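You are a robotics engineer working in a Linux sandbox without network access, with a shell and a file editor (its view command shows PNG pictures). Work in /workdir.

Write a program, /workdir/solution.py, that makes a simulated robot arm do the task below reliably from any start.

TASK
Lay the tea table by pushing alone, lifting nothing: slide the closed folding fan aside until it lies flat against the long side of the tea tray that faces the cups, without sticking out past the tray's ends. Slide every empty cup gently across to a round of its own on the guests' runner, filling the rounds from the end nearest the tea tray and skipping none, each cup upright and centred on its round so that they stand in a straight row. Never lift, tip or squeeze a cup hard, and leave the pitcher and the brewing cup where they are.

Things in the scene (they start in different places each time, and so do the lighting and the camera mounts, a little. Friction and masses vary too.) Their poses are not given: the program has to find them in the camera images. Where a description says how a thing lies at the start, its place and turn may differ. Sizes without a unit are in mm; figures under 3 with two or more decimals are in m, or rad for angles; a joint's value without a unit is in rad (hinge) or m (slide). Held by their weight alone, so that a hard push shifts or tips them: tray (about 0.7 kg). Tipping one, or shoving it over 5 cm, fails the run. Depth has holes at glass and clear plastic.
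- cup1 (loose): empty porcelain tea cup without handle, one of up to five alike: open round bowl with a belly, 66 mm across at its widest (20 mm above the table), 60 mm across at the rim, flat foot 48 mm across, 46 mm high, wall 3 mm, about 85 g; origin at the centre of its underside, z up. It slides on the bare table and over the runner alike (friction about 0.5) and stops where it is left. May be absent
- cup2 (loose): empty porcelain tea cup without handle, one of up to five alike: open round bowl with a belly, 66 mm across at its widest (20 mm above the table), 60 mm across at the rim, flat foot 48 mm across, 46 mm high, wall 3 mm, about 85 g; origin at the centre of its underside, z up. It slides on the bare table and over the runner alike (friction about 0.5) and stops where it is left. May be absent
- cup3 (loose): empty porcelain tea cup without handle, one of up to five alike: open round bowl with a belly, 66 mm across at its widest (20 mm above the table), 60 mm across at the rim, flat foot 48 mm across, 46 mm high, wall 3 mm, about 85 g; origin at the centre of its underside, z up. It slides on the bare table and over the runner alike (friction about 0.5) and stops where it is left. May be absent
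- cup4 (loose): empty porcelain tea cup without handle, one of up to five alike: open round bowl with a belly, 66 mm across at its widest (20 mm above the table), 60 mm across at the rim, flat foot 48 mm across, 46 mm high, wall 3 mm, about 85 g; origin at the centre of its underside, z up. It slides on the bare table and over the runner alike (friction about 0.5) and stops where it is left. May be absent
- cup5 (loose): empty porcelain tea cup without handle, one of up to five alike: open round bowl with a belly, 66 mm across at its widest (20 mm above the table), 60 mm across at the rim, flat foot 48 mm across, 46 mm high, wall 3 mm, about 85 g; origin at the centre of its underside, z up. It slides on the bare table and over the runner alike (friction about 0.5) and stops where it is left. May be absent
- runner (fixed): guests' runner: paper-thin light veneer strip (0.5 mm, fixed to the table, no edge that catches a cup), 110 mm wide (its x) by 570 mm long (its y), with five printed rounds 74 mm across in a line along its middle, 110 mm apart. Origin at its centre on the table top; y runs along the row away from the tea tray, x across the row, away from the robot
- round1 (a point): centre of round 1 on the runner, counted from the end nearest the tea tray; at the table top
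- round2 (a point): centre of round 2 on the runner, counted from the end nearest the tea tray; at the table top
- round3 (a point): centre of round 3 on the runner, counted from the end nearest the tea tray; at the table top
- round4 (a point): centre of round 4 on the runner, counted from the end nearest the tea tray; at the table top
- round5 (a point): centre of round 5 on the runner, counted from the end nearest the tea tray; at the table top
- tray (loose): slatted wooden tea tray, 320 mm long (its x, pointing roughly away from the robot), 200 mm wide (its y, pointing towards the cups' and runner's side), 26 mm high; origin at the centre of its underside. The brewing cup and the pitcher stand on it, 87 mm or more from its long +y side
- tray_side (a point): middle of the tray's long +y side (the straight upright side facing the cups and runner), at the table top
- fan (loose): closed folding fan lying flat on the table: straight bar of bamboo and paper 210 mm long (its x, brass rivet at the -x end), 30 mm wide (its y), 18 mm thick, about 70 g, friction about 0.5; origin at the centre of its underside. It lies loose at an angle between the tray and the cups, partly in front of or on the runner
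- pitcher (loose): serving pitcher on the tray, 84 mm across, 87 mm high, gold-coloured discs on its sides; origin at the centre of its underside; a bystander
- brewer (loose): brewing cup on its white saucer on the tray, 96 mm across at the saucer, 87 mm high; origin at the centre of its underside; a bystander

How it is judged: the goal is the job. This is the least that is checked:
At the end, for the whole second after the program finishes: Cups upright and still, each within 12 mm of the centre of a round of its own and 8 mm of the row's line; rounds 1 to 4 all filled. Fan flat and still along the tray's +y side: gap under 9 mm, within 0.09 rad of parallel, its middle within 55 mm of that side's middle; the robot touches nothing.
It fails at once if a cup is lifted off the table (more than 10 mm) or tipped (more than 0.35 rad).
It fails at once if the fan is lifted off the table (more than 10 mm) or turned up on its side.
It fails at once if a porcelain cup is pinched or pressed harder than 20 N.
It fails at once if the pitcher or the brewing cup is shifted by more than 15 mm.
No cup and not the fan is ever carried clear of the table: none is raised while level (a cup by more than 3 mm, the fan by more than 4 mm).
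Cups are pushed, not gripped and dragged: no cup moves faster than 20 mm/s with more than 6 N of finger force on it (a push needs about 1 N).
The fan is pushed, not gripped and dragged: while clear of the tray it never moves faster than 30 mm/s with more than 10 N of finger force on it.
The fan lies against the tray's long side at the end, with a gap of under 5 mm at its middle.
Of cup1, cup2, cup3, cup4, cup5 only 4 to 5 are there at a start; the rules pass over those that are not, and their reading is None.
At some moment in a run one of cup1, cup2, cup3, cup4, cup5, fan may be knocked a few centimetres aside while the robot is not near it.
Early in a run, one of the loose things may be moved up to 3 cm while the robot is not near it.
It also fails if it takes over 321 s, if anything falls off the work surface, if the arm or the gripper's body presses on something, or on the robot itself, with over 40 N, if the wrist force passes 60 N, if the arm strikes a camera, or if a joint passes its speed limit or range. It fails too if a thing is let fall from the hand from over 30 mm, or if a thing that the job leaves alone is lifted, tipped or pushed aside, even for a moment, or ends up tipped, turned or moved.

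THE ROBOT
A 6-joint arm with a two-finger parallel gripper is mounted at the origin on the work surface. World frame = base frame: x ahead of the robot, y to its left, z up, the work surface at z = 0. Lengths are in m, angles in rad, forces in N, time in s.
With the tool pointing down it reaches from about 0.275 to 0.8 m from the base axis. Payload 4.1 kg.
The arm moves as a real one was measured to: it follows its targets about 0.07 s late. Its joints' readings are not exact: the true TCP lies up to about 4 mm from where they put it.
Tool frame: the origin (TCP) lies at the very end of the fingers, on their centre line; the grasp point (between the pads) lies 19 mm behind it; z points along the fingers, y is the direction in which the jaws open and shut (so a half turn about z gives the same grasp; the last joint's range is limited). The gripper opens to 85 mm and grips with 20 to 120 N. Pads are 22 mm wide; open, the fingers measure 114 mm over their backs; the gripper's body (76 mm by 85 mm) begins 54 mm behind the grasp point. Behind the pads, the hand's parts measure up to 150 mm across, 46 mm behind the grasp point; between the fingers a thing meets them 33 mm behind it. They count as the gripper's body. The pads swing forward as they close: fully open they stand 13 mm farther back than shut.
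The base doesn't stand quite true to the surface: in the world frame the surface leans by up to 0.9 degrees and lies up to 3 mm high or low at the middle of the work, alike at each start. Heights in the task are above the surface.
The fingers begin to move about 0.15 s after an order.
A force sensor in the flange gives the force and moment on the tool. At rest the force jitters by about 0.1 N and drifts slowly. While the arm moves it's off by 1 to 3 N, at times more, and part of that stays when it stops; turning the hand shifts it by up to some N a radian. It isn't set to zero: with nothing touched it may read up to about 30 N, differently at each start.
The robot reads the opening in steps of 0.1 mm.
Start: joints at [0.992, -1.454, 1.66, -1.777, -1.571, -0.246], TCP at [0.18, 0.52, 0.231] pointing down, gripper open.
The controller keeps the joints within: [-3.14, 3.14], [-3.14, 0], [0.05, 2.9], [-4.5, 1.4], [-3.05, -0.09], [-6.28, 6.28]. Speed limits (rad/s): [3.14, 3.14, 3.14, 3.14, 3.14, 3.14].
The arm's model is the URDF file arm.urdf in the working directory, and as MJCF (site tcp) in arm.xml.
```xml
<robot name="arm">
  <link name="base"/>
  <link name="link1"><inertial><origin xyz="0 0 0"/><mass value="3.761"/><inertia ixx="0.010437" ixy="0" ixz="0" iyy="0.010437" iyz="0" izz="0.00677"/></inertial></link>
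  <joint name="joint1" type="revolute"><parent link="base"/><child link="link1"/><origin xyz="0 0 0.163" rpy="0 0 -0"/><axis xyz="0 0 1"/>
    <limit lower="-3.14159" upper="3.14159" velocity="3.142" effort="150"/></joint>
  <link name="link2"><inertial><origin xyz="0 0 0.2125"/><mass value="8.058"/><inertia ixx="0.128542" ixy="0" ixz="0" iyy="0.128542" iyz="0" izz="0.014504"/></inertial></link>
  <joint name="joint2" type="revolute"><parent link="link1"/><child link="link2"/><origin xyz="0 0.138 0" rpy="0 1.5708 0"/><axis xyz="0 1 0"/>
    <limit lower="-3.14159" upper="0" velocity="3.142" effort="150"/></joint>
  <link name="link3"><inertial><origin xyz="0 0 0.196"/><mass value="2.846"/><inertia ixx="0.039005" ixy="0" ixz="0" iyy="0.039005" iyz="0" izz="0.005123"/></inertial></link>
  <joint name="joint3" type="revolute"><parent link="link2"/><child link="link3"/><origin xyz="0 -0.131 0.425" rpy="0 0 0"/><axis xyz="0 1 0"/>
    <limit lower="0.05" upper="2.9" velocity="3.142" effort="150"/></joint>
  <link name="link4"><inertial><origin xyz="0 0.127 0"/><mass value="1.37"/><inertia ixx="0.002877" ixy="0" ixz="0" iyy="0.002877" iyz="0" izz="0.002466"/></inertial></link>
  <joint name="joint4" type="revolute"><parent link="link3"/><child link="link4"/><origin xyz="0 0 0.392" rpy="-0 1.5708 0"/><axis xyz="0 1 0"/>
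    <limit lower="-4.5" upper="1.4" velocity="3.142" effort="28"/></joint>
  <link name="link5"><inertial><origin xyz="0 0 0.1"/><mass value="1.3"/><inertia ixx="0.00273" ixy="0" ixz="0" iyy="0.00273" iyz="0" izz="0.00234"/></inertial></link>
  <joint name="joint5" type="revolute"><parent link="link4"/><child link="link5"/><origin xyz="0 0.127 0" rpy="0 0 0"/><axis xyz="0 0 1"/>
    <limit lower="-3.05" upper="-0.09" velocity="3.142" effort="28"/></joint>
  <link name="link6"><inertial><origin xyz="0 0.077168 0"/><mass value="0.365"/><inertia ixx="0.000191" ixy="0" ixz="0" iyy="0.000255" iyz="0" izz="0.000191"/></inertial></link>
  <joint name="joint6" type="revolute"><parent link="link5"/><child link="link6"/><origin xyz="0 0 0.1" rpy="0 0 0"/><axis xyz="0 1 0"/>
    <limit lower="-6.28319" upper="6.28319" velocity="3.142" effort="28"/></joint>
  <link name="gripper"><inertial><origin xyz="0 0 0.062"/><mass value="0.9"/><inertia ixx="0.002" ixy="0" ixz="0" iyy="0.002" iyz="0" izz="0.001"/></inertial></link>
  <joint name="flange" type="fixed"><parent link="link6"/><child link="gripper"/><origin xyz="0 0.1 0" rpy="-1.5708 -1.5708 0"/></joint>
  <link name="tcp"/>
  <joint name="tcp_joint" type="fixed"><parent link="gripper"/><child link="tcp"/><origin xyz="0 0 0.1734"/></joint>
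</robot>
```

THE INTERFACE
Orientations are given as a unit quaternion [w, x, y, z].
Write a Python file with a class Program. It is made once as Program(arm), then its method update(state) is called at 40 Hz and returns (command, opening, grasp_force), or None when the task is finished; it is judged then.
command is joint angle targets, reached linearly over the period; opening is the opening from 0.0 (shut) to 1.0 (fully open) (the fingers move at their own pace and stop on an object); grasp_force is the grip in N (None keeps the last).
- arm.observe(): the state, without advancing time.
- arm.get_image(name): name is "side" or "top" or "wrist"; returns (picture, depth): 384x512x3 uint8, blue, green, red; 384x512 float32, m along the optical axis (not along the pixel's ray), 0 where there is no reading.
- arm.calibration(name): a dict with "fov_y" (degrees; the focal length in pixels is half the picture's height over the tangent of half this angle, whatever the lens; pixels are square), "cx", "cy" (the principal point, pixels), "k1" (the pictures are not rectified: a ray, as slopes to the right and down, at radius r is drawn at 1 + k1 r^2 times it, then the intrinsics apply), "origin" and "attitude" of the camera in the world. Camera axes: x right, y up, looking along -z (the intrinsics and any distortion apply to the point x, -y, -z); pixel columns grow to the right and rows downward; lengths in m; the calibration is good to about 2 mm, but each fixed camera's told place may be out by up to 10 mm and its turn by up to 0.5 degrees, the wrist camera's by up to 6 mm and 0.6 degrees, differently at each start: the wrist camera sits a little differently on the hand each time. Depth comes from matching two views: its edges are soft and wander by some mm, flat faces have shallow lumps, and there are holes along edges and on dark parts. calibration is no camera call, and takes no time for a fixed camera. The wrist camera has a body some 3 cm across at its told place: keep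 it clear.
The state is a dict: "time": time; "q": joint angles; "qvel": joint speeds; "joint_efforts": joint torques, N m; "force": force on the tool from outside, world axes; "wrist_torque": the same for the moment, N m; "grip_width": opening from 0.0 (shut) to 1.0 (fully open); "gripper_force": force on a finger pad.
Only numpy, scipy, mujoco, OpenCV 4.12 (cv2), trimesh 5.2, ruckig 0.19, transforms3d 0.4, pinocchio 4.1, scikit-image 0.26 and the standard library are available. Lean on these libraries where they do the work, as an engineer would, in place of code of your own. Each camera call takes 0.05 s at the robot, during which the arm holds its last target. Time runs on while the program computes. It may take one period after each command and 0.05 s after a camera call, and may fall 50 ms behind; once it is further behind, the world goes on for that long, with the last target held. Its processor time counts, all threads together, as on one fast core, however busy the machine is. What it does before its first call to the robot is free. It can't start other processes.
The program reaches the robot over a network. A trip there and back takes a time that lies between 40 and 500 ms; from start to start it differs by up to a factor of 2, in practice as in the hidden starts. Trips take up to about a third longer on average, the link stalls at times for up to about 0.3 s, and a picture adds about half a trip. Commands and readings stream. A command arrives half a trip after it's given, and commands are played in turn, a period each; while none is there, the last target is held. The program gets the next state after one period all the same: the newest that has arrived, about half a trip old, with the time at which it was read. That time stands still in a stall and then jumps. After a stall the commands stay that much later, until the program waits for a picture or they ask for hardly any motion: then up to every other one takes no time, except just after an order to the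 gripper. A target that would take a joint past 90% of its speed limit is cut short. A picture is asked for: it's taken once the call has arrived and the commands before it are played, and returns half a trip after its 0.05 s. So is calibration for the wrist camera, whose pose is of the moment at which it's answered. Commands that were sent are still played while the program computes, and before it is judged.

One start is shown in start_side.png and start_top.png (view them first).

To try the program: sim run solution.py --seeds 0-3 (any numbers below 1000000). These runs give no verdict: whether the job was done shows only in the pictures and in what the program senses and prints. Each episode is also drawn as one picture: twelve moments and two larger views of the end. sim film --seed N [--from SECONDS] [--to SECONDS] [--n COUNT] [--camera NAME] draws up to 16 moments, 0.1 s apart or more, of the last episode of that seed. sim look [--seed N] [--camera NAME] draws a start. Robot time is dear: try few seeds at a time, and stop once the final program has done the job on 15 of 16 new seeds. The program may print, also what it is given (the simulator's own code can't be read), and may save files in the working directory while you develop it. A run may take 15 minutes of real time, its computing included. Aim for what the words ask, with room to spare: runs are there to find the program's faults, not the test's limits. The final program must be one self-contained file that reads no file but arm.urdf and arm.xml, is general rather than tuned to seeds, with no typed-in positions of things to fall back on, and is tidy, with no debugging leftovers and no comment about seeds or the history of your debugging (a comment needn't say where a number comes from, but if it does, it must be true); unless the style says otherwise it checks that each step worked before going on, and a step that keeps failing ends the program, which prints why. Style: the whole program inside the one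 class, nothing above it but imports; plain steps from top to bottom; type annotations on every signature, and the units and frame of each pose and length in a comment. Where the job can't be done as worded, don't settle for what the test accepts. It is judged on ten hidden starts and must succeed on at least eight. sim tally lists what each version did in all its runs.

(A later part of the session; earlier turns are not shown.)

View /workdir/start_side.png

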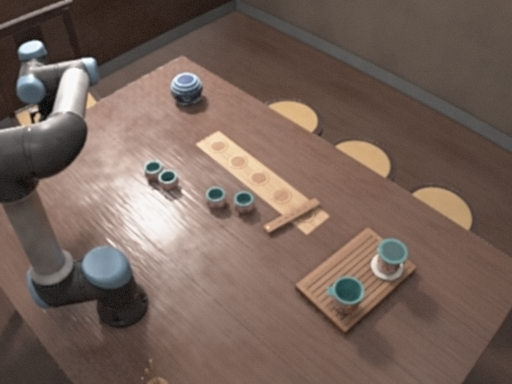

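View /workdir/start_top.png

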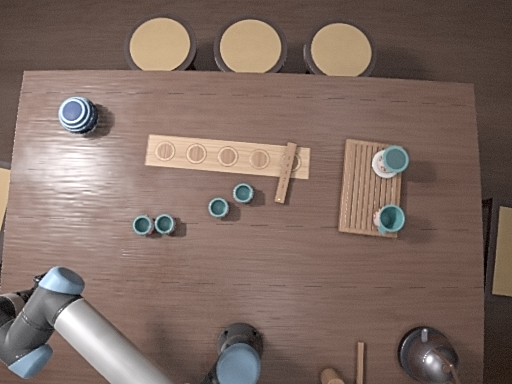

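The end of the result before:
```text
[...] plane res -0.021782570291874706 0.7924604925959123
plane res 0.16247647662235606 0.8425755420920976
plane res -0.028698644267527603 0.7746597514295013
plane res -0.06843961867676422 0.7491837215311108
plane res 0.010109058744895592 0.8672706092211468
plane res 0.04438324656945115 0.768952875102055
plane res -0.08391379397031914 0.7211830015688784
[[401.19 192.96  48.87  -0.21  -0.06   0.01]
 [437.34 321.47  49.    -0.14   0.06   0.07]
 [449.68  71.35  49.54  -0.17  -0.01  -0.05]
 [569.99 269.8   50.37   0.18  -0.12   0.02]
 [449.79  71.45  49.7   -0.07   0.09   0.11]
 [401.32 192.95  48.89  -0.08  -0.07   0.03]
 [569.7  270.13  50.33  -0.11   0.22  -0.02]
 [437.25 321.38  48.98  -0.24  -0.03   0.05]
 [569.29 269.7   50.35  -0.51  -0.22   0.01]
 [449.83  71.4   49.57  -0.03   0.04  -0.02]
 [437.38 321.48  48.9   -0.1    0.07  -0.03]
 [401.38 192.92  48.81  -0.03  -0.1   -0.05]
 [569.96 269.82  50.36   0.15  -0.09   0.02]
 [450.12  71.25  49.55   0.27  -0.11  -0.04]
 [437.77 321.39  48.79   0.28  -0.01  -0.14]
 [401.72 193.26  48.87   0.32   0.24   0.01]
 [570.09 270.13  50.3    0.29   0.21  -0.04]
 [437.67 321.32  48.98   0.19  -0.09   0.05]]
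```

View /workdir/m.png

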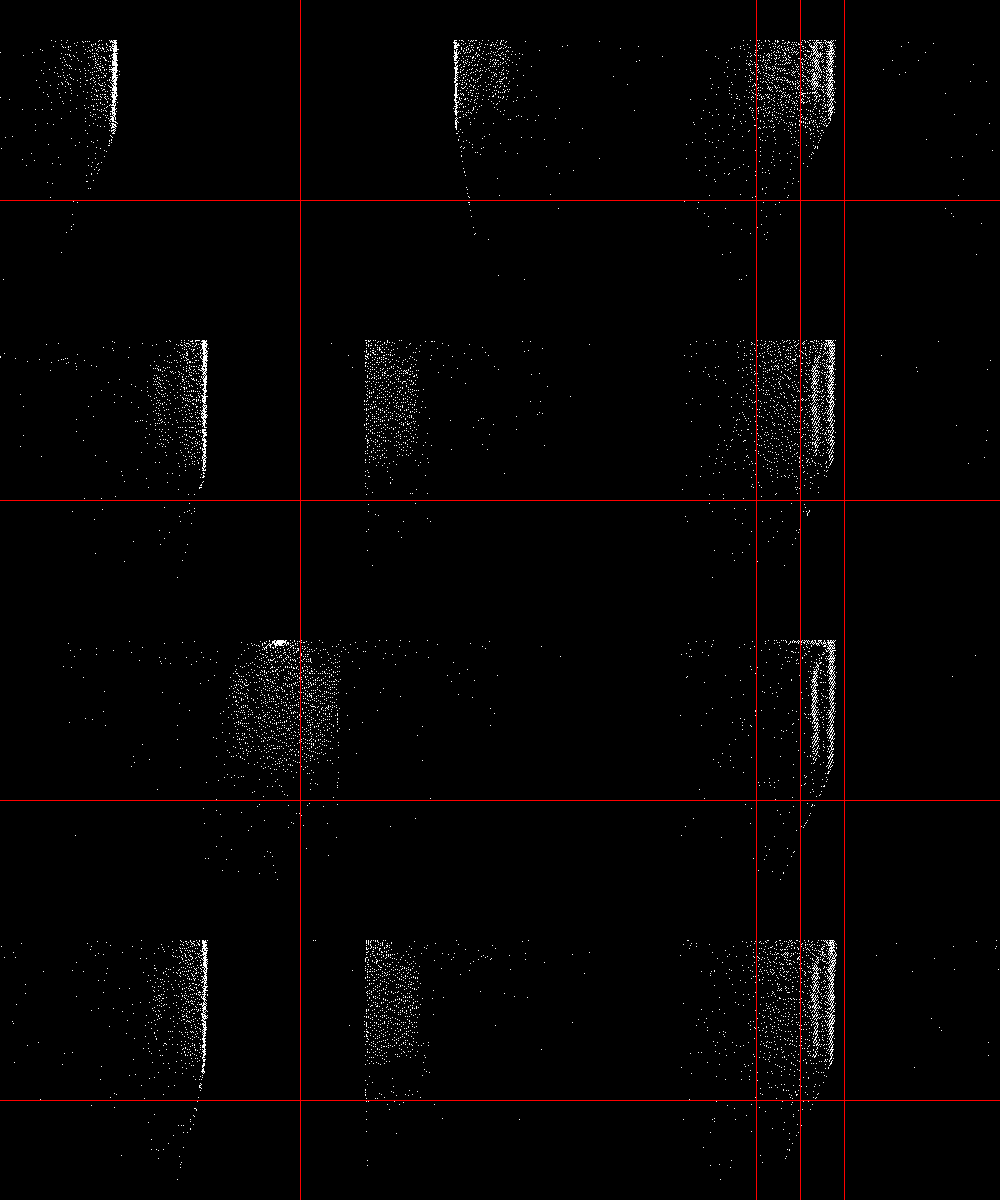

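```bash
cd /workdir; cat > solution.py <<'E'
from collections.abc import Iterator
from types import SimpleNamespace
from typing import Any

import cv2
import mujoco
import numpy as np
import ruckig
from scipy import ndimage
from scipy.optimize import least_squares, linear_sum_assignment, minimize
from scipy.spatial.distance import cdist
from scipy.spatial.transform import Rotation
from scipy.special import expit


class Program:
    """Lays the tea table by pushing with the front of the fingers, which never close on anything.

    Lengths are in m, angles in rad, forces in N, times in s. Places are (x, y) in the world (base)
    frame and heights are above the table, unless a comment says otherwise.
    A flat pose is (x, y, yaw) in the world frame. The tray's is that of the middle of its +y side.
    A hand pose is (x, y, z, yaw, pitch) of the TCP in the world frame. Yaw is the heading of the
    tool's x axis, along which it pushes; at pitch 0 the fingers point straight down.
    """

    PERIOD = 0.025  # s
    TIME_LIMIT = 295.0  # s, no push is begun after this
    TRIES = 5  # pushes or looks allowed for one step

    # The things, m.
    CUP_RADIUS, RIM_RADIUS, CUP_HEIGHT = 0.033, 0.030, 0.046
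    FAN_HALF, FAN_HEIGHT = np.array([0.105, 0.015]), 0.018  # half length and half width
    TRAY_HALF, TRAY_HEIGHT = np.array([0.160, 0.100]), 0.026
    RUNNER_HALF = np.array([0.285, 0.055])
    ROUND_OFFSETS = 0.110 * np.arange(-2, 3)  # along the runner from its centre
    DISC_RADIUS = 0.028  # the dark disc printed inside a round

    # The hand, m, tool frame.
    FULL_GAP = 0.085
    CRADLE_GAP = 0.038  # a cup centres itself between the front edges of pads this far apart
    PAD_FRONT = 0.011  # x of the pads' front edges
    FINGER_THICKNESS = 0.017  # along y, with an allowance for the flare towards the knuckle
    FINGER_SWING = 0.013  # how far the tips draw back from shut to fully open
    REACH = (0.29, 0.84)  # of the TCP from the base axis

    # Pushing: lengths in m, speeds in m/s.
    OVERVIEW_HEIGHT, CLOSE_HEIGHT = 0.62, 0.30  # of the camera
    HOVER_HEIGHT, CUP_PUSH_HEIGHT, FAN_PUSH_HEIGHT = 0.075, 0.011, 0.007  # of the fingertips
    STANDOFF = 0.007  # the fingers come down and go up this far behind the thing
    TRAVEL_SPEED, LOWER_SPEED, PUSH_SPEED, TOUCH_SPEED = 0.45, 0.07, 0.055, 0.012
    FORCE_LIMIT = 12.0  # N of change at the wrist, which breaks off a push

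    # What counts as laid: m, and rad for the angle.
    CUP_TOLERANCE = 0.0035
    FAN_GAP, FAN_SHIFT, FAN_ANGLE = 0.002, 0.030, 0.025

    def __init__(self, arm: Any) -> None:
        self.arm = arm
        self.model = mujoco.MjModel.from_xml_path("arm.xml")
        self.data = mujoco.MjData(self.model)
        self.state = arm.observe()
        self.joints = np.array(self.state["q"], float)  # rad, the latest targets
        tool = self.tool_frame(self.joints)
        self.hand = np.array([*tool[:3, 3], np.arctan2(tool[1, 0], tool[0, 0]), 0.0])  # hand pose
        self.gap = self.FULL_GAP  # m between the pads
        self.table = np.zeros(3)  # the table top, world frame: z = table . (x, y, 1)
        self.mount = np.eye(4)  # the wrist camera's frame in the tool frame
        self.lenses: dict[str, dict] = {}
        self.cups = np.zeros((0, 2))  # places
        self.rounds = np.zeros((0, 2))  # places of the rounds to fill, from the tray's end
        self.fan = self.tray = np.zeros(3)  # flat poses
        self.script = self.lay_table()

    def update(self, state: dict) -> tuple[np.ndarray, float, float] | None:
        self.state = state
        try:
            next(self.script)
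        except StopIteration:
            return None
        except RuntimeError as reason:
            print(f"Stopped: {reason}.")
            return None
        return self.joints, self.gap / self.FULL_GAP, 20.0

    # ------------------------------------------------------------------ the job

    def lay_table(self) -> Iterator[None]:
        """Makes one push at a time, the fan's first, and looks at the whole table after each."""
        self.find_layout()
        yield from self.calibrate_wrist_camera()
        yield from self.find_rounds()
        tries: dict[str, int] = {}
        while True:
            yield from self.survey()
            if not self.fan_laid() or not self.open_rounds():
                yield from self.inspect_fan()
            if self.fan_laid() and not self.open_rounds():
                yield from self.survey()
                if self.fan_laid() and not self.open_rounds():
                    break
                continue
            push = self.plan_cup_push() if self.fan_laid() else self.plan_fan_push()
            tries[push.name] = tries.get(push.name, 0) + 1
            if tries[push.name] > self.TRIES:
                raise RuntimeError(f"'{push.name}' is still not done after {self.TRIES} tries")
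            if self.state["time"] > self.TIME_LIMIT:
                raise RuntimeError(f"no time is left for '{push.name}'")
            print(f"{self.state['time']:5.1f} s: {push.name}")
            yield from self.make_push(push)
        shift, gap, angle = self.fan_error()
        misses = 1000 * cdist(self.rounds, self.cups).min(axis=1)
        print(f"Laid. Cups {misses.round(1)} mm off their rounds; fan {1000 * gap:.1f} mm from the "
              f"tray, {1000 * shift:.0f} mm off its middle, {angle:.3f} rad off parallel.")

    def find_layout(self) -> None:
        """Finds the things roughly with the top camera, to know where to point the wrist camera."""
        for _ in range(self.TRIES):
            view = self.take_view("top")
            cups, tray, fan = self.find_cups(view), self.find_tray(view), self.find_fan(view)
            runner = self.find_runner(view)
            if len(cups) in (4, 5) and all(pose is not None for pose in (tray, fan, runner)):
                self.cups, self.tray, self.fan = cups, tray, fan
                self.set_rounds(runner)
                return
        raise RuntimeError("the top camera does not show the cups, tray, fan and runner")

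    def calibrate_wrist_camera(self) -> Iterator[None]:
        """Fits the camera mount and the table plane so that views from several sides agree."""
        self.lenses["wrist"] = self.arm.calibration("wrist")
        told = np.linalg.inv(self.tool_frame(self.joints)) @ self.camera_frame(self.lenses["wrist"])
        self.mount = told
        middle = (self.cups.min(axis=0) + self.cups.max(axis=0)) / 2
        tools, tables, rims, labels = [], [], [], []
        for yaw, pitch, height in ((1.57, -0.45, 0.42), (1.57, 0.1, 0.42), (0.0, 0.0, 0.30),
                                   (-1.57, -0.45, 0.42), (0.0, 0.0, self.OVERVIEW_HEIGHT)):
            yield from self.aim_camera(middle, height, yaw, pitch)
            view = self.take_view("wrist")
            cups = self.find_cups(view)
            tops = np.c_[cups, np.c_[cups, np.ones(len(cups))] @ view.plane + self.CUP_HEIGHT]
            flat = view.points[np.abs(view.height) < 0.003][::400]
            to_camera = np.linalg.inv(view.frame)
            tools.append(self.tool_frame(self.joints))
            tables.append(self.transform(to_camera, flat))  # camera frame
            rims.append(self.transform(to_camera, tops))  # camera frame
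            labels.extend(cdist(cups, self.cups).argmin(axis=1))
        first, second = np.nonzero(np.triu(np.equal.outer(labels, labels), 1))
        if len(first) < 6:
            raise RuntimeError("too few cups were seen to calibrate the wrist camera")

        def mount(guess: np.ndarray) -> np.ndarray:
            change = np.eye(4)  # guess: a turn and a shift in the camera frame, then the table
            change[:3, :3], change[:3, 3] = Rotation.from_rotvec(guess[:3]).as_matrix(), guess[3:6]
            return told @ change

        def misfit(guess: np.ndarray) -> np.ndarray:
            frames = np.array(tools) @ mount(guess)
            flat = np.vstack(list(map(self.transform, frames, tables)))
            tops = np.vstack(list(map(self.transform, frames, rims)))
            off_table = flat[:, 2] - flat[:, :2] @ guess[6:8] - guess[8]
            return np.r_[0.3 * off_table, (tops[first] - tops[second])[:, :2].ravel(), 0.03 * guess[:6]]

        fit = least_squares(misfit, np.zeros(9), loss="soft_l1", f_scale=0.001)
        fit = least_squares(misfit, fit.x, loss="cauchy", f_scale=0.001)
        if np.abs(fit.x[:3]).max() > 0.03 or np.abs(fit.x[3:6]).max() > 0.012:
            raise RuntimeError("the wrist camera's views do not agree with its calibration")
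        self.mount, self.table = mount(fit.x), fit.x[6:]

    def find_rounds(self) -> Iterator[None]:
        for _ in range(self.TRIES):
            yield from self.aim_overview()
            runner = self.find_runner(self.take_view("wrist"))
            if runner is not None:
                self.set_rounds(runner)
                return
        raise RuntimeError("the wrist camera does not show the runner")

    def set_rounds(self, runner: np.ndarray) -> None:
        """runner: flat pose with its x along the row."""
        rounds = self.to_world(runner, np.c_[self.ROUND_OFFSETS, np.zeros(5)])
        order = np.argsort(np.linalg.norm(rounds - self.tray[:2], axis=1))
        self.rounds = rounds[order[:len(self.cups)]]

    def survey(self) -> Iterator[None]:
        """Measures every cup from above, and notices if the fan or the tray has moved."""
        for _ in range(self.TRIES):
            yield from self.aim_overview()
            view = self.take_view("wrist")
            if self.track_cups(view) == len(self.cups):
                fan, tray = self.find_fan(view), self.find_tray(view)
                if fan is not None and self.pose_change(fan, self.fan) > 0.010:
                    self.fan = fan
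                if tray is not None and self.pose_change(tray, self.tray) > 0.010:
                    self.tray = tray
                return
        raise RuntimeError("a cup is no longer to be seen")

    def inspect_fan(self) -> Iterator[None]:
        """Measures the tray's side and the fan, each from straight above."""
        for _ in range(self.TRIES):
            yield from self.move_camera(self.tray[:2], self.CLOSE_HEIGHT, self.tray[2] - np.pi / 2)
            view = self.take_view("wrist")
            tray, fan = self.find_tray(view), self.find_fan(view)
            if tray is None:
                yield from self.survey()
                continue
            if fan is not None and self.to_local(tray, fan[:2])[1] < 0.05:
                self.tray, self.fan = self.fit_edges(view, tray, fan)
                return
            self.tray = self.fit_edges(view, tray, self.fan)[0]
            yield from self.move_camera(self.fan[:2], self.CLOSE_HEIGHT, self.fan[2] - np.pi / 2)
            view = self.take_view("wrist")
            fan = self.find_fan(view)
            if fan is not None:
                self.fan = self.fit_edges(view, self.tray, fan)[1]
                return
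            yield from self.survey()
        raise RuntimeError("the wrist camera does not show the fan and the tray's side")

    def make_push(self, push: SimpleNamespace) -> Iterator[None]:
        """Hovers, checks that the plan still fits the table, comes down, pushes and goes up."""
        self.gap = push.gap
        start = push.legs[0][0][0]
        yield from self.follow(self.at_height(start, self.HOVER_HEIGHT), self.TRAVEL_SPEED)
        planned = self.cups.copy()
        view = self.take_view("wrist")
        self.track_cups(view)
        if np.linalg.norm(self.cups - planned, axis=1).max() > 0.004 or self.blocked(view, start):
            print("Something has moved: planning again.")
            return
        if abs(self.state["grip_width"] * self.FULL_GAP - self.gap) > 0.003:
            raise RuntimeError("the fingers did not reach their opening")
        for path, speed in [(start, self.LOWER_SPEED), *push.legs]:
            before = np.array(self.state["force"])
            for _ in self.follow(self.at_height(path, push.height), speed):
                yield
                if np.linalg.norm(self.state["force"] - before) > self.FORCE_LIMIT:
                    break
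            else:
                continue
            print("The fingers met resistance: backing off.")
            break
        clear = self.advance(self.hand[[0, 1, 3]], -self.STANDOFF)
        yield from self.follow(self.at_height(clear, self.tip_height()), self.PUSH_SPEED)
        yield from self.follow(self.at_height(clear, self.HOVER_HEIGHT), 3 * self.LOWER_SPEED)

    def open_rounds(self) -> list[int]:
        return list(np.flatnonzero(cdist(self.rounds, self.cups).min(axis=1) > self.CUP_TOLERANCE))

    def fan_error(self) -> tuple[float, float, float]:
        """The fan's shift along the tray's side, its gap from it (m) and its angle to it (rad)."""
        shift, distance = self.to_local(self.tray, self.fan[:2])
        return shift, distance - self.FAN_HALF[1], self.wrap(self.fan[2] - self.tray[2], np.pi)

    def fan_laid(self) -> bool:
        return bool(np.all(np.abs(self.fan_error()) < (self.FAN_SHIFT, self.FAN_GAP, self.FAN_ANGLE)))

    # ------------------------------------------------------------------ planning
    # A push has a name, a gap between the pads, a fingertip height and legs.
    # A leg is (flat poses of the TCP, speed).

    def plan_cup_push(self) -> SimpleNamespace:
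        """Serves the first open round that a cup can be brought to, or else loosens a huddle."""
        distance = cdist(self.rounds, self.cups)
        on_round = distance < self.CUP_RADIUS
        chosen = linear_sum_assignment(distance ** 2 - on_round)[1]
        spare = np.flatnonzero(~on_round.any(axis=0))
        for index in self.open_rounds():
            others = [cup for cup in spare[np.argsort(distance[index, spare])] if cup != chosen[index]]
            for cup in [chosen[index], *others]:
                push = self.route_cup(cup, self.rounds[index], f"cup to round {index + 1}")
                if push is not None:
                    return push
        for cup in chosen[self.open_rounds()]:
            push = self.route_aside(cup, np.delete(self.cups, cup, axis=0), 0.12)
            if push is not None:
                return push
        raise RuntimeError("there is no room to push any cup")

    def route_aside(self, cup: int, avoid: np.ndarray, room: float) -> SimpleNamespace | None:
        """A push that takes the cup's centre at least `room` from the places to avoid."""
        for spot in self.spots_around(self.cups[cup]):
            if np.linalg.norm(avoid - spot, axis=1).min() > room:
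                push = self.route_cup(cup, spot, "cup out of the way", detours=False)
                if push is not None:
                    return push
        return None

    def route_cup(self, cup: int, goal: np.ndarray, name: str, detours: bool = True) -> SimpleNamespace | None:
        """The shortest clear push to the goal: straight, or with one corner."""
        start = self.cups[cup]
        if self.clearance(goal, cup) < self.CUP_RADIUS + 0.005:
            return None
        routes = [np.array([start, goal])]
        if detours:
            routes += [np.array([start, corner, goal]) for corner in self.spots_around(start)]
        routes.sort(key=self.route_cost)
        best, best_cost = None, np.inf
        for route in routes:
            if self.route_cost(route) > best_cost:
                break
            legs = self.cup_legs(route)
            track = np.linspace(route[:-1], route[1:], 40).reshape(-1, 2)
            cup_room = self.clearance(track, cup) - self.CUP_RADIUS
            if cup_room > self.clearance(start, cup) - self.CUP_RADIUS - 0.0002:
                cup_room = np.inf  # it starts close to something but only moves away
            room = min(cup_room, self.finger_room(legs, self.CRADLE_GAP, cup))
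            cost = self.route_cost(route) + 30 * max(0.0, 0.010 - room)
            if room > 0.004 and cost < best_cost:
                best, best_cost = legs, cost
        if best is None:
            return None
        return SimpleNamespace(name=name, gap=self.CRADLE_GAP, height=self.CUP_PUSH_HEIGHT, legs=best)

    def route_cost(self, route: np.ndarray) -> float:
        """The route's length, with a corner and its turn counted as extra metres."""
        steps = np.diff(route, axis=0)
        turns = self.wrap(np.diff(np.arctan2(steps[:, 1], steps[:, 0])), 2 * np.pi)
        return np.linalg.norm(steps, axis=1).sum() + np.sum(0.08 + 0.05 * np.abs(turns))

    def spots_around(self, place: np.ndarray) -> np.ndarray:
        """Places on rings around a place, nearest first."""
        turns = np.linspace(0, 2 * np.pi, 24, endpoint=False)
        ring = np.c_[np.cos(turns), np.sin(turns)]
        return np.vstack([place + radius * ring for radius in (0.025, 0.05, 0.08, 0.12, 0.18)])

    def cup_legs(self, route: np.ndarray) -> list[tuple[np.ndarray, float]]:
        """Follows the cup's route from behind; at a corner the hand lets go and circles the cup."""
        behind = self.PAD_FRONT + np.sqrt(self.CUP_RADIUS ** 2 - (self.CRADLE_GAP / 2) ** 2)
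        steps = np.diff(route, axis=0)
        yaws = np.unwrap(np.arctan2(steps[:, 1], steps[:, 0]))
        yaws -= 2 * np.pi * np.round(yaws.mean() / (2 * np.pi))
        legs = []
        for index, yaw in enumerate(yaws):
            start, end = np.r_[route[index], yaw], np.r_[route[index + 1], yaw]
            standoff = self.STANDOFF
            if index:
                standoff = 0.003
                arc = np.linspace(np.r_[route[index], yaws[index - 1]], start, 20)
                legs.append((self.advance(arc, -behind - standoff), self.PUSH_SPEED))
            touched = self.advance(start, min(0.003, np.linalg.norm(steps[index])) - behind)
            legs.append((np.array([self.advance(start, -behind - standoff), touched]), self.TOUCH_SPEED))
            legs.append((np.linspace(touched, self.advance(end, -behind), 40), self.PUSH_SPEED))
        return legs

    def plan_fan_push(self) -> SimpleNamespace:
        """The fan's next push, or the push of a cup that stands in its way."""
        shift, _, angle = self.fan_error()
        track = self.fan_track()
        if abs(shift) > self.FAN_SHIFT and abs(angle) < 0.15 and len(track) == 1:
            track, options = self.fan_end_pushes()
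        else:
            options = self.fan_side_pushes(track)
        body = np.stack(np.meshgrid(np.linspace(-1, 1, 15), (-1, 1)), axis=-1).reshape(-1, 2)
        swept = self.to_world(track[:, None], body * self.FAN_HALF).reshape(-1, 2)
        blockers = cdist(self.cups, swept).min(axis=1) < self.CUP_RADIUS + 0.004
        blockers &= cdist(self.cups, swept).min(axis=1) < cdist(self.cups, swept[:len(body)]).min(axis=1)
        if not blockers.any():
            for margin in (0.010, 0.004):
                for push in options:
                    if self.finger_room(push.legs, push.gap, None) > margin:
                        return push
        swept = np.vstack([swept, self.finger_sweep(options[0].legs, options[0].gap)])
        for cup in np.flatnonzero(cdist(self.cups, swept).min(axis=1) < self.CUP_RADIUS + 0.006):
            push = self.route_aside(cup, swept, self.CUP_RADIUS + 0.015)
            if push is not None:
                return push
        raise RuntimeError("there is no room to push the fan")

    def fan_track(self) -> np.ndarray:
        """Flat poses of the fan as a push on its side turns it parallel and brings it to the tray.

        Friction at the pads lets it be steered a little along its length. If that will not centre
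        it, the track ends short of the tray, to leave room for a push on its end; a fan that is
        already there has a track of one pose.
        """
        shift, gap, angle = self.fan_error()
        spare = gap - self.FAN_HALF[0] * abs(np.sin(angle))  # gap at its nearer end
        for end_gap in (0.0, np.clip(spare, 0.0, 0.015)):
            travel = max(gap - end_gap, 1e-4)
            left = np.linspace(travel, 0, 50)
            straight = np.clip(spare - end_gap, 0.0, 0.015)
            turning = max(min(travel - straight, 0.22 * abs(np.sin(angle))), 1e-4)
            angles = np.arcsin(np.sin(angle) * np.clip(1 - (travel - left) / turning, 0, 1))
            slants = np.linspace(-0.25, 0.25, 21)[:, None]
            slopes = np.tan(angles[1:] + slants)
            shifts = shift + np.c_[np.zeros(len(slants)), np.cumsum(slopes * -np.diff(left), axis=1)]
            shifts = shifts[np.argmin(np.abs(shifts[:, -1]) + 0.02 * np.abs(slants[:, 0]))]
            if abs(shifts[-1]) < self.FAN_SHIFT - 0.008 or abs(shift) < self.FAN_SHIFT and gap < 0.03:
                break
            if abs(shift) > self.FAN_SHIFT and abs(angle) < 0.15 and gap < 0.04:
                return self.fan[None]
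        places = self.to_world(self.tray, np.c_[shifts, left + end_gap + self.FAN_HALF[1]])
        return np.c_[places, self.tray[2] + angles]

    def fan_side_pushes(self, track: np.ndarray) -> list[SimpleNamespace]:
        """Ways to push the fan along its track with both fingers on its long side, best first."""
        pushes = []
        for gap, offset in ((0.085, 0.0), (0.085, 0.02), (0.085, -0.02), (0.05, 0.0)):
            contact = np.array([offset, self.FAN_HALF[1] + self.PAD_FRONT])  # fan frame
            path = np.c_[self.to_world(track, contact), track[:, 2] - np.pi / 2]
            from_start = np.linalg.norm(track[:, :2] - track[0, :2], axis=1)
            to_end = np.linalg.norm(track[:, :2] - track[-1, :2], axis=1)
            first = np.count_nonzero(from_start < 0.003)
            last = max(first, np.count_nonzero(to_end > 0.006))
            legs = [(np.vstack([self.advance(path[0], -self.STANDOFF), path[:first]]), self.TOUCH_SPEED),
                    (path[first - 1:last], self.PUSH_SPEED),
                    (np.vstack([path[last - 1:], self.advance(path[-1], 0.0005)]), self.TOUCH_SPEED / 2)]
            pushes.append(SimpleNamespace(name="fan to the tray", gap=gap, height=self.FAN_PUSH_HEIGHT, legs=legs))
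        return pushes

    def fan_end_pushes(self) -> tuple[np.ndarray, list[SimpleNamespace]]:
        """The fan's track and the push with shut fingers that slide it lengthwise to the middle."""
        shift, gap, angle = self.fan_error()
        fan = np.r_[self.fan[:2], self.tray[2] + angle]
        side = np.sign(shift)  # the end that sticks out
        track = self.advance(np.tile(fan, (20, 1)), np.linspace(0, -shift, 20))
        end_gap = gap + side * self.FAN_HALF[0] * np.sin(angle)
        offset = np.clip(0.006 - end_gap, 0.0, 0.006)  # keeps the fingers off the tray
        contact = np.array([side * (self.FAN_HALF[0] + self.PAD_FRONT), offset])  # fan frame
        path = np.c_[self.to_world(track, contact), track[:, 2] - np.pi * (side > 0)]
        legs = [(np.array([self.advance(path[0], -self.STANDOFF), path[1]]), self.TOUCH_SPEED),
                (path[1:], self.PUSH_SPEED / 2)]
        return track, [SimpleNamespace(name="fan along the tray", gap=0.0, height=self.FAN_PUSH_HEIGHT, legs=legs)]

    def finger_sweep(self, legs: list[tuple[np.ndarray, float]], gap: float) -> np.ndarray:
        """Places passed by the outlines of both fingers."""
        across = gap / 2 + self.FINGER_THICKNESS * np.array([0, 0.5, 1])
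        outline = np.stack(np.meshgrid(self.PAD_FRONT * np.arange(-1, 2), np.r_[across, -across]), axis=-1)
        path = np.vstack([path for path, _ in legs])
        path = np.vstack([path, self.advance(path[-1], -self.STANDOFF)])
        return self.to_world(path[:, None], outline.reshape(-1, 2)).reshape(-1, 2)

    def finger_room(self, legs: list[tuple[np.ndarray, float]], gap: float, cup: int | None) -> float:
        """The fingers' least clearance while they push this cup (None: the fan); 0 if out of reach."""
        reach = np.linalg.norm(np.vstack([path[:, :2] for path, _ in legs]), axis=1)
        if reach.min() < self.REACH[0] or reach.max() > self.REACH[1]:
            return 0.0
        return self.clearance(self.finger_sweep(legs, gap), cup)

    def clearance(self, places: np.ndarray, cup: int | None) -> float:
        """The least distance from the places to anything but this cup (None: to the cups only)."""
        places = np.atleast_2d(places)
        if cup is None:
            return cdist(places, self.cups).min() - self.CUP_RADIUS
        to_cups = cdist(places, np.delete(self.cups, cup, axis=0)).min() - self.CUP_RADIUS
        return min(to_cups, self.fan_distance(self.fan, places).min(), self.tray_distance(self.tray, places).min())

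    # ------------------------------------------------------------------ seeing

    def take_view(self, name: str) -> SimpleNamespace:
        """A picture with, for each pixel, its ray and point (world frame) and its height (or NaN)."""
        picture, depth = self.arm.get_image(name)
        if name not in self.lenses:
            self.lenses[name] = self.arm.calibration(name)
        lens = self.lenses[name]
        frame = self.tool_frame(self.joints) @ self.mount if name == "wrist" else self.camera_frame(lens)
        if "rays" not in lens:
            focal = depth.shape[0] / 2 / np.tan(np.radians(lens["fov_y"]) / 2)  # pixels
            lens["matrix"] = np.array([[focal, 0, lens["cx"]], [0, focal, lens["cy"]], [0, 0, 1]])
            pixels = np.indices(depth.shape)[::-1].reshape(2, -1).T.astype(float)
            slopes = cv2.undistortPoints(pixels[:, None], lens["matrix"], np.array([lens["k1"], 0, 0, 0]))
            lens["rays"] = np.c_[slopes[:, 0] * (1, -1), -np.ones(depth.size)].reshape(*depth.shape, 3)
        rays = lens["rays"] @ frame[:3, :3].T
        depth = np.where(depth > 0, depth, cv2.medianBlur(depth, 3))
        points = frame[:3, 3] + rays * np.where(depth > 0, depth, np.nan)[..., None]
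        sample = points[::4, ::4].reshape(-1, 3)
        sample = sample[np.abs(sample[:, 2]) < 0.05]
        basis = np.c_[sample[:, :2], np.ones(len(sample))]
        plane = np.array([0, 0, np.median(sample[:, 2])])
        for band in (0.015, 0.008, 0.005, 0.004):
            flat = np.abs(sample[:, 2] - basis @ plane) < band
            plane = np.linalg.lstsq(basis[flat], sample[flat, 2], rcond=None)[0]
        height = points[..., 2] - points[..., :2] @ plane[:2] - plane[2]
        pixel = (frame[2, 3] - plane[2]) / lens["matrix"][0, 0]  # m of table per pixel
        return SimpleNamespace(picture=picture, frame=frame, lens=lens, rays=rays, points=points,
                               plane=plane, height=height, pixel=pixel)

    def pixels_to_places(self, view: SimpleNamespace, pixels: np.ndarray, height: float) -> np.ndarray:
        """Where the rays of pixels (column, row) pass this height."""
        rays, origin = view.rays[pixels[:, 1], pixels[:, 0]], view.frame[:3, 3]
        drop = origin[:2] @ view.plane[:2] + view.plane[2] + height - origin[2]
        return origin[:2] + rays[:, :2] * (drop / (rays[:, 2] - rays[:, :2] @ view.plane[:2]))[:, None]

    def places_to_pixels(self, view: SimpleNamespace, places: np.ndarray) -> np.ndarray:
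        """The pixels (column, row) that show these places on the table top."""
        points = np.c_[places, places @ view.plane[:2] + view.plane[2]]
        seen = self.transform(np.linalg.inv(view.frame), points)
        slopes = seen[:, :2] / seen[:, 2:] * (-1, 1)
        slopes *= 1 + view.lens["k1"] * np.sum(slopes ** 2, axis=1, keepdims=True)
        return slopes * view.lens["matrix"][0, 0] + view.lens["matrix"][:2, 2]

    def find_cups(self, view: SimpleNamespace) -> np.ndarray:
        """Places of the cups, from circles fitted to the outline of the teal glaze at rim height."""
        blue, green, red = cv2.split(view.picture.astype(np.int16))
        teal = (green - red > 12) & (blue - red > 4) & (green > blue - 20)
        labels, count = ndimage.label(teal)
        areas = np.bincount(labels.ravel()) * view.pixel ** 2
        cups = []
        for label in np.flatnonzero(areas[1:] > 0.0008) + 1:
            blob = labels == label
            heights = view.height[blob & np.isfinite(view.height)]
            if len(heights) < 20 or not 0.015 < np.percentile(heights, 85) < 0.06:
                continue
            contour = cv2.findContours(blob.astype(np.uint8), cv2.RETR_EXTERNAL, cv2.CHAIN_APPROX_NONE)[0][0]
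            outline = self.pixels_to_places(view, contour[:, 0], self.CUP_HEIGHT)
            cups += self.fit_rims(outline, 0.0015 + view.pixel / 2)
        return np.reshape(cups, (-1, 2))

    def fit_rims(self, outline: np.ndarray, band: float) -> list[np.ndarray]:
        """Centres of the rims of which the outline follows most of the circle to within `band`."""
        centres = []
        while len(outline) > 20:
            chords = np.roll(outline, -len(outline) // 8, axis=0) - outline
            lengths = np.linalg.norm(chords, axis=1, keepdims=True) + 1e-9
            rise = np.sqrt(np.maximum(self.RIM_RADIUS ** 2 - lengths ** 2 / 4, 0))
            normals = chords[:, ::-1] * (1, -1) / lengths
            guesses = np.vstack([outline + chords / 2 + sign * rise * normals for sign in (1, -1)])
            support = np.abs(cdist(guesses, outline) - self.RIM_RADIUS) < band
            centre = guesses[support.sum(axis=1).argmax()]
            for _ in range(3):
                on_rim = np.abs(np.linalg.norm(outline - centre, axis=1) - self.RIM_RADIUS) < 1.3 * band
                spokes = outline[on_rim] - centre
                basis = np.c_[2 * spokes, np.ones(len(spokes))]
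                centre = centre + np.linalg.lstsq(basis, np.sum(spokes ** 2, axis=1), rcond=None)[0][:2]
            sectors = np.unique(np.floor(np.arctan2(spokes[:, 1], spokes[:, 0]) * 8 / np.pi))
            if len(sectors) < 12:  # of 16
                break
            centres.append(centre)
            outline = outline[np.linalg.norm(outline - centre, axis=1) > self.RIM_RADIUS + 2 * band]
        return centres

    def track_cups(self, view: SimpleNamespace) -> int:
        """Updates the places of the cups in view and returns how many those are."""
        seen = self.find_cups(view)
        known, found = linear_sum_assignment(cdist(self.cups, seen))
        self.cups[known] = seen[found]
        return len(known)

    def find_boxes(self, view: SimpleNamespace, mask: np.ndarray, least: float) -> Iterator[tuple[np.ndarray, float, float]]:
        """Flat pose (x lengthwise), length and width of each patch of the mask wider than `least`."""
        size = 2 * int(least / view.pixel / 2) + 1
        mask = cv2.medianBlur(mask.astype(np.uint8), 3)
        mask = cv2.morphologyEx(mask, cv2.MORPH_OPEN, cv2.getStructuringElement(cv2.MORPH_ELLIPSE, (size, size)))
        labels, _ = ndimage.label(mask)
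        for label in np.flatnonzero(np.bincount(labels.ravel())[1:] * view.pixel ** 2 > 0.002) + 1:
            yield self.bounding_box(view.points[(labels == label) & np.isfinite(view.height)][:, :2])

    def bounding_box(self, places: np.ndarray) -> tuple[np.ndarray, float, float]:
        """Flat pose (x lengthwise, pointing away from the robot), length and width."""
        centre, sides, degrees = cv2.minAreaRect(places.astype(np.float32))
        yaw = np.radians(degrees) + np.pi / 2 * (sides[0] < sides[1])
        return np.array([*centre, self.wrap(yaw, np.pi)]), max(sides), min(sides)

    def find_tray(self, view: SimpleNamespace) -> np.ndarray | None:
        """The tray's flat pose, roughly; its far side need not be in view."""
        for pose, length, width in self.find_boxes(view, np.abs(view.height - 0.028) < 0.006, 0.012):
            if abs(length - 2 * self.TRAY_HALF[0]) < 0.025 and width > 0.05:
                return np.r_[self.to_world(pose, np.array([0, width / 2])), pose[2]]
        return None

    def find_fan(self, view: SimpleNamespace) -> np.ndarray | None:
        """The fan's flat pose, roughly."""
        mask = (view.height > 0.010) & (view.height < 0.022)
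        for pose, length, width in self.find_boxes(view, mask, 0.014):
            if abs(length - 2 * self.FAN_HALF[0]) < 0.025 and width < 0.05:
                return pose
        return None

    def fit_edges(self, view: SimpleNamespace, tray: np.ndarray, fan: np.ndarray) -> tuple[np.ndarray, np.ndarray]:
        """Refines both flat poses by matching two soft-edged blocks to the measured heights."""
        low = view.height < self.TRAY_HEIGHT + 0.006
        places, heights = view.points[low][:, :2], view.height[low]
        near = np.minimum(np.abs(self.tray_distance(tray, places)), np.abs(self.fan_distance(fan, places))) < 0.008
        places, heights = places[near], heights[near]
        keep = self.to_local(tray, places)[:, 1] > -0.06
        keep &= cdist(places, self.cups).min(axis=1) > self.CUP_RADIUS + 0.006
        places, heights = places[keep][::2], heights[keep][::2]
        rough = np.r_[tray, fan]

        def misfit(poses: np.ndarray) -> np.ndarray:
            expected = (self.TRAY_HEIGHT * expit(-self.tray_distance(poses[:3], places) / view.pixel)
                        + self.FAN_HEIGHT * expit(-self.fan_distance(poses[3:], places) / view.pixel))
            return np.r_[expected - heights, 0.1 * (poses - rough)]

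        poses = least_squares(misfit, rough, loss="soft_l1", f_scale=0.004, x_scale=[1, 1, 10] * 2, max_nfev=15).x
        return poses[:3], poses[3:]

    def find_runner(self, view: SimpleNamespace) -> np.ndarray | None:
        """The runner's flat pose (x along the row): found by colour, then matched to its edges."""
        raised = cv2.medianBlur(np.uint8(~(np.abs(view.height) < 0.005 + view.pixel)), 3)
        flat = cv2.dilate(raised, np.ones((5, 5), np.uint8)) == 0
        smooth = cv2.GaussianBlur(view.picture.astype(np.float32), (0, 0), 1.0)
        yellow = smooth[..., 1] - smooth[..., 0]
        light = flat & (yellow > np.percentile(yellow[flat], (50, 99.5)).mean())
        bridged = cv2.dilate(np.uint8(light), np.ones((int(0.09 / view.pixel),) * 2, np.uint8))
        labels = ndimage.label(bridged)[0] * ndimage.binary_opening(light)
        if not labels.any():
            return None
        pixels = np.argwhere(labels == np.bincount(labels[labels > 0]).argmax())[:, ::-1]
        rough, length, width = self.bounding_box(self.pixels_to_places(view, pixels, 0.0))
        if abs(length - 2 * self.RUNNER_HALF[0]) > 0.09 or abs(width - 2 * self.RUNNER_HALF[1]) > 0.025:
            return None

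        # Points on its outline and on the discs, with normals towards the light side; runner frame.
        turns = np.linspace(0, 2 * np.pi, 32, endpoint=False)
        ring = np.c_[np.cos(turns), np.sin(turns)]
        edges = [(offset, 0) + self.DISC_RADIUS * ring for offset in self.ROUND_OFFSETS]
        normals = [ring] * len(edges)
        for outward, count in (((1, 0), 24), ((-1, 0), 24), ((0, 1), 80), ((0, -1), 80)):
            spread = np.linspace(-0.95, 0.95, count)[:, None] * outward[::-1]
            edges.append((spread + outward) * self.RUNNER_HALF)
            normals.append(-np.tile(outward, (count, 1)))
        edges, normals = np.vstack(edges), np.vstack(normals)
        pairs = np.vstack([edges + view.pixel * normals, edges - view.pixel * normals])
        brightness = np.where(flat, smooth[..., 1], np.nan)

        def misfit(change: np.ndarray) -> float:
            pose = np.r_[self.to_world(rough, change[:2]), rough[2] + change[2] / self.RUNNER_HALF[0]]
            rows_columns = self.places_to_pixels(view, self.to_world(pose, pairs)).T[::-1]
            inside, outside = ndimage.map_coordinates(brightness, rows_columns, order=1, cval=np.nan).reshape(2, -1)
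            return -np.nanmean(inside - outside)

        guesses = [np.array([along, across, 0.0]) for along in np.linspace(-0.048, 0.048, 33)
                   for across in (-0.003, 0.0, 0.003)]
        guess = min(guesses, key=misfit)
        simplex = np.vstack([guess, guess + 0.002 * np.eye(3)])
        change = minimize(misfit, guess, method="Nelder-Mead",
                          options={"initial_simplex": simplex, "xatol": 5e-5, "fatol": 0.01}).x
        return np.r_[self.to_world(rough, change[:2]), rough[2] + change[2] / self.RUNNER_HALF[0]]

    def blocked(self, view: SimpleNamespace, start: np.ndarray) -> bool:
        """Whether anything stands where the fingers are to come down at this flat pose."""
        standing = view.points[(view.height > 0.012) & (view.height < self.CUP_HEIGHT + 0.004)]
        along, across = np.abs(self.to_local(start, standing[:, :2])).T
        under = (along < self.PAD_FRONT) & (across > self.gap / 2) & (across < self.gap / 2 + 0.012)
        return np.count_nonzero(under) * view.pixel ** 2 > 6e-5

    # ------------------------------------------------------------------ moving

    def aim_overview(self) -> Iterator[None]:
        """Brings the cups, the rounds and the tray's side into view together."""
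        side = self.to_world(self.tray, np.array([[-1, 0], [1, 0]]) * self.TRAY_HALF)
        things = np.vstack([self.cups, self.rounds, side])
        yield from self.aim_camera((things.min(axis=0) + things.max(axis=0)) / 2, self.OVERVIEW_HEIGHT, 0.0, 0.0)

    def aim_camera(self, place: np.ndarray, height: float, yaw: float, pitch: float) -> Iterator[None]:
        """Puts a place in the middle of the part of the picture that the fingers leave free."""
        sight = self.tool_rotation(yaw, pitch) @ self.mount[:3, :3] @ (0, 0.22, -1)  # world frame
        yield from self.move_camera(place + sight[:2] * height / sight[2], height, yaw, pitch)

    def move_camera(self, place: np.ndarray, height: float, yaw: float, pitch: float = 0.0) -> Iterator[None]:
        """Brings the wrist camera to this height above a place."""
        tcp = np.r_[place, self.table @ (*place, 1) + height] - self.tool_rotation(yaw, pitch) @ self.mount[:3, 3]
        yield from self.follow(np.r_[tcp, yaw, pitch], self.TRAVEL_SPEED)

    def at_height(self, path: np.ndarray, height: float) -> np.ndarray:
        """Hand poses for flat poses of the TCP, with the fingertips at this height."""
        path = np.atleast_2d(path)
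        drawn_back = self.FINGER_SWING * (self.gap / self.FULL_GAP) ** 2.6
        z = path[:, :2] @ self.table[:2] + self.table[2] + height - drawn_back
        return np.c_[path[:, :2], z, path[:, 2], np.zeros(len(path))]

    def tip_height(self) -> float:
        return self.hand[2] - self.at_height(self.hand[[0, 1, 3]], 0.0)[0, 2]

    def follow(self, poses: np.ndarray, speed: float) -> Iterator[None]:
        """Moves smoothly through hand poses from rest to rest; after a quick move, settles."""
        path = np.vstack([self.hand, poses])
        steps = np.diff(path, axis=0)
        turn_speed = min(1.6, 16 * speed)  # rad/s
        times = np.maximum(np.linalg.norm(steps[:, :3], axis=1) / speed,
                           np.linalg.norm(steps[:, 3:], axis=1) / turn_speed)
        marks = np.r_[0, np.cumsum(times + 1e-9)]  # s at full speed
        ramp = 0.4 if speed >= self.TRAVEL_SPEED else 0.2  # s
        motion, profile = ruckig.InputParameter(1), ruckig.Trajectory(1)
        motion.target_position = [marks[-1]]
        motion.max_velocity, motion.max_acceleration, motion.max_jerk = [1.0], [1 / ramp], [2 / ramp ** 2]
        ruckig.Ruckig(1).calculate(motion, profile)
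        for tick in range(1, int(np.ceil(profile.duration / self.PERIOD)) + 1):
            mark = profile.at_time(min(tick * self.PERIOD, profile.duration))[0][0]
            self.hand = np.array([np.interp(mark, marks, column) for column in path.T])
            self.joints = self.solve_joints(self.hand)
            yield
        if speed >= self.TRAVEL_SPEED:
            yield from [None] * 8

    def solve_joints(self, hand: np.ndarray) -> np.ndarray:
        """Joint angles for a hand pose, by Newton steps from the latest targets."""
        joints, rotation, jacobian = self.joints.copy(), self.tool_rotation(*hand[3:]), np.zeros((6, 6))
        for _ in range(10):
            tool = self.tool_frame(joints)
            error = np.r_[hand[:3] - tool[:3, 3], Rotation.from_matrix(rotation @ tool[:3, :3].T).as_rotvec()]
            if np.abs(error).max() < 1e-5:
                if np.all((joints > self.model.jnt_range[:, 0]) & (joints < self.model.jnt_range[:, 1])):
                    return joints
                break
            mujoco.mj_comPos(self.model, self.data)
            mujoco.mj_jacSite(self.model, self.data, jacobian[:3], jacobian[3:], self.model.site("tcp").id)
            joints += np.linalg.solve(jacobian, error)
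        raise RuntimeError(f"the hand cannot reach {hand.round(3)}")

    # ------------------------------------------------------------------ geometry

    def tool_frame(self, joints: np.ndarray) -> np.ndarray:
        """The tool frame in the world frame, 4 x 4."""
        self.data.qpos[:] = joints
        mujoco.mj_kinematics(self.model, self.data)
        frame, site = np.eye(4), self.data.site("tcp")
        frame[:3, :3], frame[:3, 3] = site.xmat.reshape(3, 3), site.xpos
        return frame

    @staticmethod
    def tool_rotation(yaw: float, pitch: float) -> np.ndarray:
        return Rotation.from_euler("ZYX", (yaw, pitch, np.pi)).as_matrix()

    @staticmethod
    def camera_frame(lens: dict) -> np.ndarray:
        """A camera's told frame in the world frame, 4 x 4."""
        frame = np.eye(4)
        frame[:3, :3] = Rotation.from_quat(lens["attitude"], scalar_first=True).as_matrix()
        frame[:3, 3] = lens["origin"]
        return frame

    @staticmethod
    def transform(frame: np.ndarray, points: np.ndarray) -> np.ndarray:
        return points @ frame[:3, :3].T + frame[:3, 3]

    @staticmethod
    def wrap(angle: float | np.ndarray, period: float) -> float | np.ndarray:
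        return (angle + period / 2) % period - period / 2

    @staticmethod
    def to_world(pose: np.ndarray, local: np.ndarray) -> np.ndarray:
        """Places from (x, y) in the frame of a flat pose; both broadcast."""
        cos, sin, x, y = np.cos(pose[..., 2]), np.sin(pose[..., 2]), local[..., 0], local[..., 1]
        return pose[..., :2] + np.stack([cos * x - sin * y, sin * x + cos * y], axis=-1)

    @staticmethod
    def to_local(pose: np.ndarray, places: np.ndarray) -> np.ndarray:
        """(x, y) in the frame of a flat pose."""
        cos, sin = np.cos(pose[2]), np.sin(pose[2])
        return (places - pose[:2]) @ np.array([[cos, -sin], [sin, cos]])

    @staticmethod
    def advance(pose: np.ndarray, distance: float | np.ndarray) -> np.ndarray:
        """Flat poses moved along their own heading."""
        yaw = pose[..., 2]
        return pose + np.stack([distance * np.cos(yaw), distance * np.sin(yaw), 0 * yaw], axis=-1)

    def pose_change(self, first: np.ndarray, second: np.ndarray) -> float:
        """The larger of the shift between two flat poses and the swing of a point 0.15 m out."""
        return max(np.linalg.norm(first[:2] - second[:2]), 0.15 * abs(self.wrap(first[2] - second[2], np.pi)))

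    def fan_distance(self, fan: np.ndarray, places: np.ndarray) -> np.ndarray:
        """How far places lie outside the fan's outline; negative inside."""
        return (np.abs(self.to_local(fan, places)) - self.FAN_HALF).max(axis=-1)

    def tray_distance(self, tray: np.ndarray, places: np.ndarray) -> np.ndarray:
        """How far places lie outside the tray's outline; negative inside."""
        return (np.abs(self.to_local(tray, places) + (0, self.TRAY_HALF[1])) - self.TRAY_HALF).max(axis=-1)
E
cat > hook.py <<'E'

import pickle as _pk, os as _os, time as _tm
_Base=Program
class Program(_Base):
    def __init__(s,arm):
        s.rec=[]; s.log=[]; s.dev=set(open('dev.txt').read().split())
        super().__init__(arm)
    def take_view(s,name):
        class A:
            def __init__(a,arm): a.arm=arm
            def get_image(a,n): a.r=a.arm.get_image(n); return a.r
            def calibration(a,n): return a.arm.calibration(n)
        real=s.arm; a=s.arm=A(real)
        v=super().take_view(name); s.arm=real
        s.rec.append(dict(name=name,im=a.r[0],dp=a.r[1],lens={k:x for k,x in v.lens.items() if k not in('rays','matrix')},joints=s.joints.copy(),mount=s.mount.copy(),t=s.state['time'],gap=s.gap,cups=s.cups.copy(),fan=s.fan.copy(),tray=s.tray.copy(),rounds=s.rounds.copy(),table=s.table.copy()))
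        return v
    def calibrate_wrist_camera(s):
        yield from super().calibrate_wrist_camera()
        print('calib t',s.state['time'],'table',(s.table*1e3).round(1),'z(.55,0)',round(1e3*s.table@(.55,0,1),1),'mount',(s.mount[:3,3]*1e3).round(1),'told',(s.rec[1]['mount'][:3,3]*1e3).round(1))
    def inspect_fan(s):
        yield from super().inspect_fan()
        print('   fan err',(np.array(s.fan_error())*1e3).round(1),'tray',(s.tray*1e3).round(1))
    def make_push(s,p):
        c=s.cups.copy(); n=len(s.log)
        yield from super().make_push(p)
        L=np.array(s.log[n:]); 
        print('   legs',len(p.legs),'len',round(float(np.linalg.norm(p.legs[-1][0][-1][:2]-p.legs[0][0][0][:2])),3),'hover shift',(np.abs(s.cups-c).max()*1e3).round(1),'pad force',L[:,9].max().round(1))
    def survey(s):
        c=s.cups.copy()
        yield from super().survey()
        d=cdist(s.rounds,s.cups)
        print('   moved',(np.linalg.norm(s.cups-c,axis=1)*1e3).round(1),'err',[((s.cups[j]-s.rounds[i])*1e3).round(1).tolist() for i,j in enumerate(d.argmin(1)) if d[i,j]<.02])
    def update(s,st):
        s.log.append([st['time'],*s.hand,*st['force'],st['gripper_force'],*s.tool_frame(np.array(st['q']))[:3,3]])
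        try: r=super().update(st)
        except Exception:
            import traceback; print(traceback.format_exc()); r=None
        if r is None:
            f=f'data/r{int(_tm.time()*1000)%10**9}.pkl'; print('saved',f); _pk.dump((s.rec,np.array(s.log)),open(f,'wb'))
        return r
E
touch dev.txt
cat > off.py <<'E'
import numpy as np,pickle,cv2,time
from solution import Program
np.set_printoptions(precision=1,suppress=True,linewidth=160)
class Arm:
    def observe(s): return dict(q=[0.992,-1.454,1.66,-1.777,-1.571,-0.246],time=0)
    def get_image(s,n): return s.r['im'],s.r['dp']
    def calibration(s,n): return dict(s.r['lens'])
def view(r,P=None):
    P=P or Program(Arm()); P.arm.r=r; P.lenses={}
    for k in ('joints','mount','gap','cups','fan','tray','rounds','table'):
        if k in r: setattr(P,k,np.copy(r[k]))
    return P,P.take_view(r['name'])
E
cat > t0.py <<'E'
from off import *
R=pickle.load(open('data/p0.pkl','rb'))
P=Program(Arm())
for x in R:
    if x['n']=='side':continue
    r=dict(name=x['n'],im=x['im'],dp=x['dp'],lens=x['c'],joints=x['st']['q'],mount=np.linalg.inv(x['T'])@P.camera_frame(x['c']))
    t=time.time();P,v=view(r,P);print(x['n'],round(time.time()-t,3))
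    for f in (P.find_cups,P.find_tray,P.find_fan,P.find_runner):
        t=time.time();o=f(v);print('  ',f.__name__,None if o is None else (o*1e3).ravel(),round(time.time()-t,3))
E
python t0.py
```

```text
top 0.051
   find_cups [559.9 284.  440.6  84.5 427.5 336.1 392.3 206.8] 0.013
   find_tray [ 473.6 -257.2  -31.6] 0.002
   find_fan [550.3 -72.4 446.7] 0.001
   find_runner [  591.8   146.5 -1462.2] 0.03
wrist 0.041
   find_cups [434.3 321.2 398.6 192.6] 0.005
   find_tray None 0.001
   find_fan None 0.001
   find_runner None 0.006
wrist 0.022
   find_cups [565.8 274.9 447.   75.4 432.8 325.5 397.6 196.7] 0.005
   find_tray None 0.002
   find_fan [554.4 -81.2 437.9] 0.002
   find_runner [  596.9   138.2 -1455.8] 0.028
wrist 0.027
   find_cups [563.9 274.3 445.2  75.6 396.3 197.4] 0.005
   find_tray [ 477.4 -262.7   -0.1] 0.003
   find_fan [553.2 -78.6 432.4] 0.002
   find_runner [  594.8   138.3 -1455.7] 0.027
wrist 0.023
   find_cups [] 0.003
   find_tray [ 476.9 -265.    -1.1] 0.003
   find_fan [551.2 -76.5 417.1] 0.002
   find_runner None 0.007
wrist 0.024
   find_cups [443.6  66.3] 0.002
   find_tray None 0.002
   find_fan [551.  -88.3 428.2] 0.002
   find_runner None 0.007
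wrist 0.023
   find_cups [431.7 316.6 564.6 266.4 396.8 187.8] 0.004
   find_tray None 0.001
   find_fan None 0.001
   find_runner [  595.9   128.9 -1455.7] 0.03
wrist 0.022
   find_cups [405.2 187.1 440.1 316.  454.6  65.9 572.7 265.3] 0.007
   find_tray None 0.002
   find_fan [565.3 -90.1 434.2] 0.002
   find_runner [  604.6   128.  -1455.3] 0.029
wrist 0.023
   find_cups [440.1 316.4 454.5  66.2 572.9 265.8] 0.008
   find_tray None 0.002
   find_fan None 0.002
   find_runner [  604.4   129.1 -1455.7] 0.032
wrist 0.023
   find_cups [432.6 316.9 565.5 266.7 397.6 188.5] 0.008
   find_tray None 0.002
   find_fan None 0.002
   find_runner None 0.009
top 0.023
   find_cups [392.6 207.5] 0.005
   find_tray [ 472.7 -255.2  -11.7] 0.002
   find_fan None 0.002
   find_runner None 0.006
```

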